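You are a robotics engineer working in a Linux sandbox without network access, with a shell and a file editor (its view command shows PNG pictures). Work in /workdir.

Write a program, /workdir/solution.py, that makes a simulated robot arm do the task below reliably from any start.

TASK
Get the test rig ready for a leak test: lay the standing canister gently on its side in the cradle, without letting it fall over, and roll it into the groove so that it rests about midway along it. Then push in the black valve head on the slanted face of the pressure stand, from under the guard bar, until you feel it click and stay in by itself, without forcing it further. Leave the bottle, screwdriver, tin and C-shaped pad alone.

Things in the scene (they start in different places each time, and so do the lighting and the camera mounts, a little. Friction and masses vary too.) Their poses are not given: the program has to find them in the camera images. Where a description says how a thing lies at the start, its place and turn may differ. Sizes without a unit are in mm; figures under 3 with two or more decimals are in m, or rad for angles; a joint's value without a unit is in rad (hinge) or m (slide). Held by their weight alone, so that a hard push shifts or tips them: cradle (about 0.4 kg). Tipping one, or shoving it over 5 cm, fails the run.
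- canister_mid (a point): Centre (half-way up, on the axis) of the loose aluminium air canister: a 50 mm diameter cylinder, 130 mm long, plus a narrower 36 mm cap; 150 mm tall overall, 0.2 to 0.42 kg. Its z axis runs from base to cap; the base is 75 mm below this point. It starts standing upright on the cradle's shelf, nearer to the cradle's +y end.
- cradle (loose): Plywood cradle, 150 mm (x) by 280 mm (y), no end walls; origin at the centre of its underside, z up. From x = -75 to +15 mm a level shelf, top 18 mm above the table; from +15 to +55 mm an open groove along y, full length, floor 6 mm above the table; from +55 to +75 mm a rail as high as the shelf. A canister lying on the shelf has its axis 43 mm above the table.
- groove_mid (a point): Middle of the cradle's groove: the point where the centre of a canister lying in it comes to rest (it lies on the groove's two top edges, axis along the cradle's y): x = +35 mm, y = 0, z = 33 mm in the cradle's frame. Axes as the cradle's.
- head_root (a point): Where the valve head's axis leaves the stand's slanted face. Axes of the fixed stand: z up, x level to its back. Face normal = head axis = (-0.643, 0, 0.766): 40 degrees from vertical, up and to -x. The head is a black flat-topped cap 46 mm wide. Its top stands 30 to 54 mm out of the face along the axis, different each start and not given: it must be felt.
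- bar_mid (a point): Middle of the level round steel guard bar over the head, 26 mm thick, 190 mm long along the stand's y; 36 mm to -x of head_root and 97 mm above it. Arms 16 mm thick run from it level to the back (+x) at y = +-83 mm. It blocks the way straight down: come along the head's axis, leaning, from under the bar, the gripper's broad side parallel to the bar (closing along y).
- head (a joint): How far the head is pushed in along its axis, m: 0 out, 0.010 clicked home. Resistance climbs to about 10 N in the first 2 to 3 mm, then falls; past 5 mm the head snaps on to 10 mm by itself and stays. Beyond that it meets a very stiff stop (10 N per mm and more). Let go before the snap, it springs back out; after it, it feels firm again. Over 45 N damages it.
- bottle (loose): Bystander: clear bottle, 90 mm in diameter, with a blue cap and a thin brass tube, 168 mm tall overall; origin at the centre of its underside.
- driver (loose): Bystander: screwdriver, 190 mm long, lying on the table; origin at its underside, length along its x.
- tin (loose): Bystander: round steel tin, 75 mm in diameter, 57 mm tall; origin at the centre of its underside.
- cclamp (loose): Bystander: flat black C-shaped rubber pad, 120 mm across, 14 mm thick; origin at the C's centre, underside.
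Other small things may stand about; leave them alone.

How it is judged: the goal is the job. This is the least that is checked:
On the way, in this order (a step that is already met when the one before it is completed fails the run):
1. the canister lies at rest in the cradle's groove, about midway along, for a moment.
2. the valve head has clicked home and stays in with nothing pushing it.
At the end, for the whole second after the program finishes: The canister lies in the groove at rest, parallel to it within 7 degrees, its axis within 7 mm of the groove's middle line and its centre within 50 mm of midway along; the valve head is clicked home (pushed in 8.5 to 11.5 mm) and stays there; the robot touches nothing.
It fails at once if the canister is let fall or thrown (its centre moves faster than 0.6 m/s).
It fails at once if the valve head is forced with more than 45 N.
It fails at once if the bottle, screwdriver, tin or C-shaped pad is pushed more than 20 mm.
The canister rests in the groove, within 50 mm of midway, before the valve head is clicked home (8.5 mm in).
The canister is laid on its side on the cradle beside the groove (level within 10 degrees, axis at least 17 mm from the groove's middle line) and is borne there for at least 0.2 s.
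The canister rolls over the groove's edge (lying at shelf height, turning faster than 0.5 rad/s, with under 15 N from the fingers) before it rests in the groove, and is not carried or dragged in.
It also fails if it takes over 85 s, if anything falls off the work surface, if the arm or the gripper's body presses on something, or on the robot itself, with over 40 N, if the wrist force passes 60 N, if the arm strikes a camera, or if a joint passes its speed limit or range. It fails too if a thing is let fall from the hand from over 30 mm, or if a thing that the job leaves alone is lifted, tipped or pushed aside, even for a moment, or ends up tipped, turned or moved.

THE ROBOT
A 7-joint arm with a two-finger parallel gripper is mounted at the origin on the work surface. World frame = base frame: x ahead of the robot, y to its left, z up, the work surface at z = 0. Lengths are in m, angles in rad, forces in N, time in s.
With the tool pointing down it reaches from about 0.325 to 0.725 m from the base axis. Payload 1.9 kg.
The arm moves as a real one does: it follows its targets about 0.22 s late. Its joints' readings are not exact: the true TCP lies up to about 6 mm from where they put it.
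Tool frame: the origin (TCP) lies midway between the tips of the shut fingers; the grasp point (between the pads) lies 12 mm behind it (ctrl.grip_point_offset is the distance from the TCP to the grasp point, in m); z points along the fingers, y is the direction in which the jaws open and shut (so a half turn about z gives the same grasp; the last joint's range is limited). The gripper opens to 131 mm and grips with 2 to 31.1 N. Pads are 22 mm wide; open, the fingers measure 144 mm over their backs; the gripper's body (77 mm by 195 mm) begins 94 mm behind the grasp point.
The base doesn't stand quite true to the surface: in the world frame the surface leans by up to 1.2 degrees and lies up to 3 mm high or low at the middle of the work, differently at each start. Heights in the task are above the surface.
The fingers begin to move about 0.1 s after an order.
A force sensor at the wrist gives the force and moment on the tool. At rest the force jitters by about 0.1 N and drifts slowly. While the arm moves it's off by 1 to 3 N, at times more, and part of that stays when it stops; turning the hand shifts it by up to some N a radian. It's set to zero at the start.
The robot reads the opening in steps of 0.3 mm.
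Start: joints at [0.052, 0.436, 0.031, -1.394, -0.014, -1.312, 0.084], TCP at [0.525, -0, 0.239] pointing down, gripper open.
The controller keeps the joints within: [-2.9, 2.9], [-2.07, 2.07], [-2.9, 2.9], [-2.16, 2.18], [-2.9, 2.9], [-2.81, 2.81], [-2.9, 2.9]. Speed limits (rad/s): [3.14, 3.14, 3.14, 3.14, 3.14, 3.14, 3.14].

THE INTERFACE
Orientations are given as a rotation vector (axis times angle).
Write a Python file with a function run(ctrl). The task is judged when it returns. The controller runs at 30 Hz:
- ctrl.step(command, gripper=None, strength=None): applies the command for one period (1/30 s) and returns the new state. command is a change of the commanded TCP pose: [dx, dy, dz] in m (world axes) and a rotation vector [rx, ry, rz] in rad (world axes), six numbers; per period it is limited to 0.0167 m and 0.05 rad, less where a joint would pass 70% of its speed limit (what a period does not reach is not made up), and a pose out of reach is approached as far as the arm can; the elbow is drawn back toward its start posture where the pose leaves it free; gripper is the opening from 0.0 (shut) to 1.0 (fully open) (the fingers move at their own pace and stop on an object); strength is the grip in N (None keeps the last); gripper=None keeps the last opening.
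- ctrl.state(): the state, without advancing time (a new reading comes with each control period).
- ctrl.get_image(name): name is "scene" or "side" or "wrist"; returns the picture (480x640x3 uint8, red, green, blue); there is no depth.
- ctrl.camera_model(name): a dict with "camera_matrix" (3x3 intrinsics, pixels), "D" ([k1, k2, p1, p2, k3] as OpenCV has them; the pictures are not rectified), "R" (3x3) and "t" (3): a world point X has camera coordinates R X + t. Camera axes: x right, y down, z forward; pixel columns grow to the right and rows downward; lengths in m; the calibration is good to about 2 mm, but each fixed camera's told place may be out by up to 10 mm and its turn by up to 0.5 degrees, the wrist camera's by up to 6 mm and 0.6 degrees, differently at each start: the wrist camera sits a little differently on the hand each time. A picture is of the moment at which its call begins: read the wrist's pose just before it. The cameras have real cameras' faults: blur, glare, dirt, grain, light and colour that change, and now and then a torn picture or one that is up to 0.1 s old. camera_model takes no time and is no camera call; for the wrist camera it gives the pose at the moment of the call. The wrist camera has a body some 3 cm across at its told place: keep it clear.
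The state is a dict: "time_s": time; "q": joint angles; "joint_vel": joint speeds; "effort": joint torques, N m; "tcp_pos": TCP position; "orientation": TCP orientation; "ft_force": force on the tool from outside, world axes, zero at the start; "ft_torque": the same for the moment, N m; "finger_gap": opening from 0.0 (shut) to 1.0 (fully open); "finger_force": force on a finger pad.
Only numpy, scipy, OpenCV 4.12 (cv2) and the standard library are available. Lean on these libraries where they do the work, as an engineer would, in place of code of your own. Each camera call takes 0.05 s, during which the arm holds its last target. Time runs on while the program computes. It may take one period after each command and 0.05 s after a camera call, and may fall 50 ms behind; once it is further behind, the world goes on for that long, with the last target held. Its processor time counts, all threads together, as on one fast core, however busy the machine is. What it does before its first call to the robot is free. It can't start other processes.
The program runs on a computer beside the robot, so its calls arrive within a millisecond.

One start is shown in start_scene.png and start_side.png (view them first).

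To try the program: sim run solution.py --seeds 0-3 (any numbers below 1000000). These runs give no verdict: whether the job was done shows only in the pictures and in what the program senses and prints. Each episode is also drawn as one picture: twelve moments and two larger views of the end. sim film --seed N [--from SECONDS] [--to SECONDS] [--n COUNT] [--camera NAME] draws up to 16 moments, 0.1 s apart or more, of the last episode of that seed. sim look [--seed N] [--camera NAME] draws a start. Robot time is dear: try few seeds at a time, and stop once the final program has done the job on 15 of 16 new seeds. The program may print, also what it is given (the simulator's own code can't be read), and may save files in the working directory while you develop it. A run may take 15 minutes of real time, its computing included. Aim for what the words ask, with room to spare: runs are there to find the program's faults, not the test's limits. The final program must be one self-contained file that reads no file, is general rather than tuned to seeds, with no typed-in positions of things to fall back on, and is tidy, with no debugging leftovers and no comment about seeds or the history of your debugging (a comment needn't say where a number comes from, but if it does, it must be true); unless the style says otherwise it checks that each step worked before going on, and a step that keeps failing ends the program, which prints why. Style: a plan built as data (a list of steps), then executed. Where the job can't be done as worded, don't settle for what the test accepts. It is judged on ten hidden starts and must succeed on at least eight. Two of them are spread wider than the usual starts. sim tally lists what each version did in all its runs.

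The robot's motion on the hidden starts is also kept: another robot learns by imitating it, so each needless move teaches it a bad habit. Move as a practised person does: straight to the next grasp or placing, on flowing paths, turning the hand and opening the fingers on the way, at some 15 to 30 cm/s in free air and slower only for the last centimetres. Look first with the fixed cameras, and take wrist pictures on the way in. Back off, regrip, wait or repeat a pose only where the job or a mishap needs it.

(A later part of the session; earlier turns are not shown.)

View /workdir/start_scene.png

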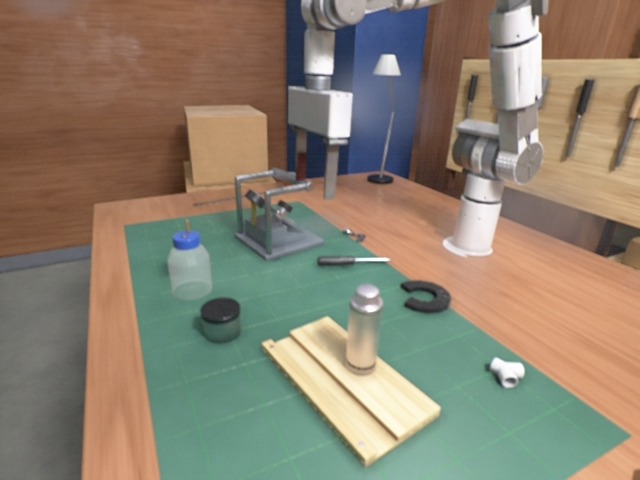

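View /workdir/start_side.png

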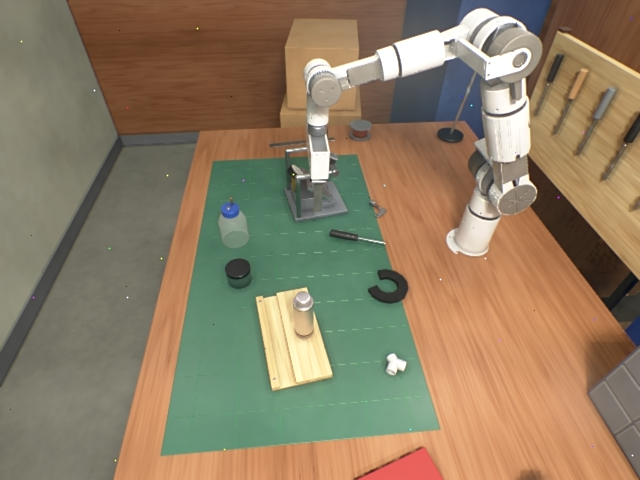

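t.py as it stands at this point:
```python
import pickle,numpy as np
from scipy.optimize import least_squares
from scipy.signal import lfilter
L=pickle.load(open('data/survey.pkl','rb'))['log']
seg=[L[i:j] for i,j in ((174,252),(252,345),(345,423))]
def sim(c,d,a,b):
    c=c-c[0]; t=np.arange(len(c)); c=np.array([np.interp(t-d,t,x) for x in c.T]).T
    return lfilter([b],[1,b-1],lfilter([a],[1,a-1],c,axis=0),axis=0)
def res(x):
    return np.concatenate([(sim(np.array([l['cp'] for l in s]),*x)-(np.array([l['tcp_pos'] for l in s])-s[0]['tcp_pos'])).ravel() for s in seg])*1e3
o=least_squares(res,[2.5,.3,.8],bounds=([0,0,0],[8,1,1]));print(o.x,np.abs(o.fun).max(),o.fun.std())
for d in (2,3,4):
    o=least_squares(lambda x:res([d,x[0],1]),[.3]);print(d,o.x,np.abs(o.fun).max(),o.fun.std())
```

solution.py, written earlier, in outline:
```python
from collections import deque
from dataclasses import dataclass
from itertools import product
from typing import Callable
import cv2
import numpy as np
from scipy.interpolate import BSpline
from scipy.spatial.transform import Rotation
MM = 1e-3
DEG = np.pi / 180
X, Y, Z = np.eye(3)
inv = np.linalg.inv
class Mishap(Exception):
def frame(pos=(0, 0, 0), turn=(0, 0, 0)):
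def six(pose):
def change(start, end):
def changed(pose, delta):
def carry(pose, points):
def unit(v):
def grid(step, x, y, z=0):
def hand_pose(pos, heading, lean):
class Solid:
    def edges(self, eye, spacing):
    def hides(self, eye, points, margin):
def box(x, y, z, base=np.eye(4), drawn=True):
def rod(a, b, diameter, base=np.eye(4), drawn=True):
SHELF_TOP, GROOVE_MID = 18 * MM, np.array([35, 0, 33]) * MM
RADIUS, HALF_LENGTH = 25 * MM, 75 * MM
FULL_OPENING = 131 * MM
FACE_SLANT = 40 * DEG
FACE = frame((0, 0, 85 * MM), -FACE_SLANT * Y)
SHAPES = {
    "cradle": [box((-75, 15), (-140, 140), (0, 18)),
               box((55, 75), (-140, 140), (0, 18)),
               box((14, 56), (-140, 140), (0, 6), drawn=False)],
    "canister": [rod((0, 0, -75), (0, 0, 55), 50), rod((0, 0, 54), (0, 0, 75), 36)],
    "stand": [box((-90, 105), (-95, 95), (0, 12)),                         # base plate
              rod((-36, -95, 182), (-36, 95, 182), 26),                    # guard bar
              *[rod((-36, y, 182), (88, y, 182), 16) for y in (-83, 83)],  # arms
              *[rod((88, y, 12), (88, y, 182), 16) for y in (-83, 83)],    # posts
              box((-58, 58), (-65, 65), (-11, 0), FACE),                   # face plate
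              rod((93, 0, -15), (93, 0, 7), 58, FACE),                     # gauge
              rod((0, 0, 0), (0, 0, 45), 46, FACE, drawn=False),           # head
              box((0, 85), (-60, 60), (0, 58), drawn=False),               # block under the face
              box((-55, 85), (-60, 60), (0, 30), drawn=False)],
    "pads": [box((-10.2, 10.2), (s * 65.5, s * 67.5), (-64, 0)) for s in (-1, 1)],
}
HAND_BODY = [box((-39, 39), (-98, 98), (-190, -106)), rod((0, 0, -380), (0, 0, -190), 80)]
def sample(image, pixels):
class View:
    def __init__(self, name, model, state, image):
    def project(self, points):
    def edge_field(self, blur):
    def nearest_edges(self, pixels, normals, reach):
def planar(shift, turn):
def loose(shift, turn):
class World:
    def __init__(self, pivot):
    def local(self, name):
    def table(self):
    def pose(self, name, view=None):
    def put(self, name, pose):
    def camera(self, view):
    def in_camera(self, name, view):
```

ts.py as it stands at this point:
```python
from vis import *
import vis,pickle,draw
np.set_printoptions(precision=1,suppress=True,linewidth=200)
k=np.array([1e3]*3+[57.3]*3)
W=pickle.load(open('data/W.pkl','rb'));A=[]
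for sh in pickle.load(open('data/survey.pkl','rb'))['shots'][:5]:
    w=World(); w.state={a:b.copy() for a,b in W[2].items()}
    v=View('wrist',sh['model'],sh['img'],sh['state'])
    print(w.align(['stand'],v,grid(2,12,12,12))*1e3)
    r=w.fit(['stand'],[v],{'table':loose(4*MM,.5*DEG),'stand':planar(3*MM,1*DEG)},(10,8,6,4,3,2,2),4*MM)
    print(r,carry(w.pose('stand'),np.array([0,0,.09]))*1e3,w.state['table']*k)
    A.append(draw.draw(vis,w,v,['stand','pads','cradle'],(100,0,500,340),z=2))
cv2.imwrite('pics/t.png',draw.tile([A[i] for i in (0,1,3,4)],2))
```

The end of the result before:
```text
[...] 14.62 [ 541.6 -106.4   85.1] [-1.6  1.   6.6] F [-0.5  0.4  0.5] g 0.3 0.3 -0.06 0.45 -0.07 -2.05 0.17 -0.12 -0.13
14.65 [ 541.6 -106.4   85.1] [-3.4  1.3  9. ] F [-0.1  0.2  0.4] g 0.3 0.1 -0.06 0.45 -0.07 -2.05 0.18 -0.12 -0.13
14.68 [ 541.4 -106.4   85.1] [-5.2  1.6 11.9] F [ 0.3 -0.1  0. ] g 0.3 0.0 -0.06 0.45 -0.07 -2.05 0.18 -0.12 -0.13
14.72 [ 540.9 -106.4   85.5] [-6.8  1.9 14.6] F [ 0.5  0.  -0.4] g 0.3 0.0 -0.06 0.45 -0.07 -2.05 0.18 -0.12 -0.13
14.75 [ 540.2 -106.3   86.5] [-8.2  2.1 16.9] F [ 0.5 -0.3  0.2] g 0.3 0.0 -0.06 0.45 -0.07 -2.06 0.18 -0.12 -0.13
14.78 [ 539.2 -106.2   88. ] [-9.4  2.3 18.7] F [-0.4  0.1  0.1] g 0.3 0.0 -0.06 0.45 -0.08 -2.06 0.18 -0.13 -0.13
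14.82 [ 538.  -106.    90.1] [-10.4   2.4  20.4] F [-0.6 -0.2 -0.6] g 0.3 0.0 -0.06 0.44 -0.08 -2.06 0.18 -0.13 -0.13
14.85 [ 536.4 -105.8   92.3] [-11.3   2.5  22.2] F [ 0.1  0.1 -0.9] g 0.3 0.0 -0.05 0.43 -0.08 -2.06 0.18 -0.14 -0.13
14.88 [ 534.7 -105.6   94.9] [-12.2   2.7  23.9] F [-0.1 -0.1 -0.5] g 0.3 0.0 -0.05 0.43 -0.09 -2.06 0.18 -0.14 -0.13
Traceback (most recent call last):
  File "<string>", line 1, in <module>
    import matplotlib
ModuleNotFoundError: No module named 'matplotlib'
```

```bash
cd /workdir; sim film --seed 2 --from 6.6 --to 8.7 --n 16 --camera wrist; cat > t.py <<'E'
import pickle,numpy as np,sys
from scipy.optimize import least_squares
np.set_printoptions(precision=1,suppress=True,linewidth=200)
L=pickle.load(open('data/r2.pkl','rb'))['log']
t=np.array([l['time_s'] for l in L]);C=np.array([l['cmd'][:3] for l in L]);P=np.array([l['tcp_pos'] for l in L])
def res(x):
    tau=t[:,None]-(t[None]-1/30); g=np.where(tau>0,1-np.exp(-np.maximum(tau-x[0],0)/x[1]),0)
    return (P-g@C-x[2:5])*1e3
o=least_squares(lambda x:res(x).ravel(),[.133,.086,*P[0]]);print(o.x*1e3,o.fun.std())
r=res(o.x);V=np.gradient(P,t,axis=0)
for i in range(0,len(t),8): print('%.2f'%t[i],r[i],V[i]*1e3,(L[i]['goal'][:3,3]+C[i]-C[:i+1].sum(0)-o.x[2:5])*1e3)
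print([(round(a,2),round(b,3)) for a,b in zip(t[1:],np.diff(t)) if b>.035])
E
python3 t.py
```

```text
picture: /workdir/pics/part_0_2.png
[115.8 111.2 524.9  -0.2 238.4] 1.4570476903853515
0.83 [-2.5  1.5 -2.1] [-0.2 -0.5 -0. ] [-2.5  1.5 -2.1]
1.10 [-0.7  0.3 -0.9] [ 8.6 51.8  0.4] [-2.1  1.3 -1.9]
1.37 [-0.8 -0.3 -0.8] [ 15.4 155.6  -1.5] [-1.4  0.7 -1.4]
1.63 [-1.3 -0.7 -0.3] [ 22.1 169.    1.5] [-1.3 -0.3 -1.1]
1.90 [-1.8 -0.6 -1.7] [ 19.2 168.5 -18.6] [-1.4 -1.  -0.9]
2.17 [-1.4  0.  -2.6] [ 24.4 163.8 -18.4] [-1.6 -1.3 -1.5]
2.43 [-0.5  0.8 -3. ] [ 22.7 148.7 -35.8] [-1.4 -1.  -2.2]
2.70 [-0.1  1.  -5. ] [  -2.5   55.6 -135.4] [-0.8 -0.7 -2.9]
3.02 [-1.8  1.9 -6.9] [  -5.5   -0.6 -159.3] [-0.9 -0.1 -4.2]
3.28 [-1.   1.1 -2.2] [ 14.8  -0.9 -97.3] [-1.2  0.6 -4.2]
3.55 [-0.3  0.2 -0.3] [  1.5  -1.2 -56.9] [-1.   0.7 -2.6]
3.82 [0.1 0.3 0.9] [ 0.5  0.4 -0.1] [-1.   0.7 -2.6]
4.08 [-0.6  0.8 -3.4] [-20.6  -6.2  13.3] [-0.4  0.5 -1.1]
4.35 [-0.2  0.4 -1.3] [ -2.4 -39.7  18. ] [-0.5  0.7 -1.9]
4.62 [-0.4 -0.9 -1.4] [  3.1 -56.7  -6.7] [-0.5  0.4 -1.9]
4.88 [-0.3 -2.8 -0.9] [  3.9 -55.2 -34.2] [-0.4 -0.5 -1.6]
5.15 [-0.9 -3.7 -0.7] [  4.4 -47.4 -53.7] [-0.5 -1.7 -1.1]
5.42 [-1.7 -4.1 -0.6] [  8.7 -42.7 -51.2] [-0.9 -2.7 -0.7]
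5.68 [-1.6 -5.2 -0.3] [ 18.6 -52.6 -63.9] [-1.4 -3.3 -0.4]
6.00 [ 0.3 -2.2  1.7] [ -9.4  23.8 -63.4] [-1.  -4.3  0.5]
6.27 [0.  0.1 0.5] [ -2.7  -3.5 -27.7] [-0.7 -3.2  0.9]
6.53 [0.2 0.3 0.3] [ -0.8   0.  -15.8] [-0.7 -3.2  0.9]
6.80 [0.9 0.3 2.7] [27.5  8.5 -6.2] [-0.7 -3.2  0.9]
7.07 [-0.1  0.2 -0.2] [17.5 -1.8  3.2] [-0.3 -2.1  0.6]
7.33 [0.1 0.2 0. ] [ 34.6 -10.4  13.6] [-0.1 -1.   0.4]
7.60 [0.1 0.3 0.1] [35.4 -8.1 29.1] [-0.1 -0.3  0.2]
7.87 [-0.4  0.8  0.1] [41.1 -7.3 37.5] [-0.2  0.1  0.1]
8.13 [-0.4 -0.2 -1. ] [16.4 -2.3 64.1] [-0.2  0.2 -0. ]
8.40 [-0.   0.2  0.2] [ -2.9  -0.3 132.3] [-0.4  0.2 -0.3]
8.72 [ 1.4 -0.1  1.3] [-25.9  -7.8  89.5] [-0.   0.2 -0.3]
8.98 [0.1 0.3 0.2] [ -52.8 -105.3  153. ] [-0.2  0.  -0.4]
9.25 [1.2 0.5 1.3] [ -71.9 -139.6  111.6] [ 0.3  0.4 -0.5]
9.52 [1.2 0.7 1.6] [ -78.6 -145.6   60.3] [ 0.9  0.9 -0.1]
9.78 [0.9 1.2 2.1] [ -79.4 -154.1   18.3] [1.2 1.5 0.5]
10.05 [1.  1.2 2.6] [ -77.2 -155.2   -8.5] [1.3 1.9 1.2]
10.32 [1.3 1.2 2.9] [ -68.6 -151.4  -26.4] [1.5 2.1 1.9]
10.58 [2.2 1.2 3.1] [ -34.  -131.   -71.8] [1.8 2.2 2.5]
10.85 [2.3 0.2 3. ] [  41.   -26.7 -131.9] [2.5 2.1 2.7]
11.17 [1.5 0.8 3.8] [  54.9   10.2 -118.5] [2.1 1.6 3.6]
11.48 [0.1 0.5 2.2] [ 26.5  -2.6 -50.6] [1.5 1.2 4.1]
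11.75 [0.3 0.3 0.7] [ 18.3   1.2 -19.1] [0.9 0.9 3.6]
12.02 [0.2 0.3 0.3] [  9.8  -1.2 -12.7] [0.9 0.9 3.6]
12.28 [0.1 0.2 0.1] [  8.7  -1.4 -11.2] [0.9 0.9 3.6]
12.55 [0.1 0.2 0.1] [  9.1  -1.5 -10.6] [0.9 0.9 3.6]
12.82 [0.1 0.2 0.1] [  8.5  -1.6 -10.9] [0.9 0.9 3.6]
13.08 [0.2 0.3 0.1] [  8.9  -0.9 -10.8] [0.9 0.9 3.6]
13.35 [0.2 0.5 0.1] [  9.2  -0.1 -10.6] [0.9 0.9 3.6]
13.62 [-0.3  0.5  0.6] [  9.1  -1.2 -10.3] [0.9 0.9 3.6]
13.88 [ 0.  -0.2 -0.1] [  8.4  -0.9 -11. ] [0.9 0.9 3.6]
14.15 [0.1 0.1 0. ] [ 3.9  1.2 -2.4] [0.9 0.9 3.6]
14.42 [0.1 0.2 0.1] [-0.1 -0.3 -0.4] [0.9 0.9 3.6]
14.68 [ 0.1  0.1 -0. ] [-9.7 -0.3  6. ] [0.9 0.9 3.6]
14.95 [0.1 0.  0.6] [-60.    9.8 100.9] [0.9 0.9 3.6]
15.22 [1.2 0.2 1.1] [-32.2   5.9  46. ] [0.9 0.9 3.6]
[(np.float64(3.02), np.float64(0.083)), (np.float64(5.87), np.float64(0.083)), (np.float64(8.65), np.float64(0.083)), (np.float64(10.93), np.float64(0.083)), (np.float64(11.42), np.float64(0.083))]
```

View /workdir/pics/part_0_2.png

```bash
cd /workdir; cat > shots.py <<'E'
import pickle,sys,cv2,numpy as np,draw
import solution as S
A=[]
for s in sys.argv[1:]:
    d=pickle.load(open(f'data/r{s}.pkl','rb')); sh=d['shots']
    for i,x in enumerate(sh):
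        if x['name']=='wrist' and x['world']:
            w=S.World((0,0,0)); w.pivot=d['pivot']; w.state=sh[i+1]['world']
            v=S.View('wrist',x['model'],x['state'],x['img']); v.image=cv2.undistort(x['img'],v.K,x['model']['D'])
            im=draw.draw(S,w,v,['cradle','canister','stand'],z=1); cv2.putText(im,'%s t=%.1f'%(s,x['state']['time_s']),(5,20),0,.7,(0,255,255),2); A.append(im)
cv2.imwrite('pics/t.png',draw.tile(A,3 if len(A)<10 else 4))
E
python3 shots.py 2
```

View /workdir/pics/t.png

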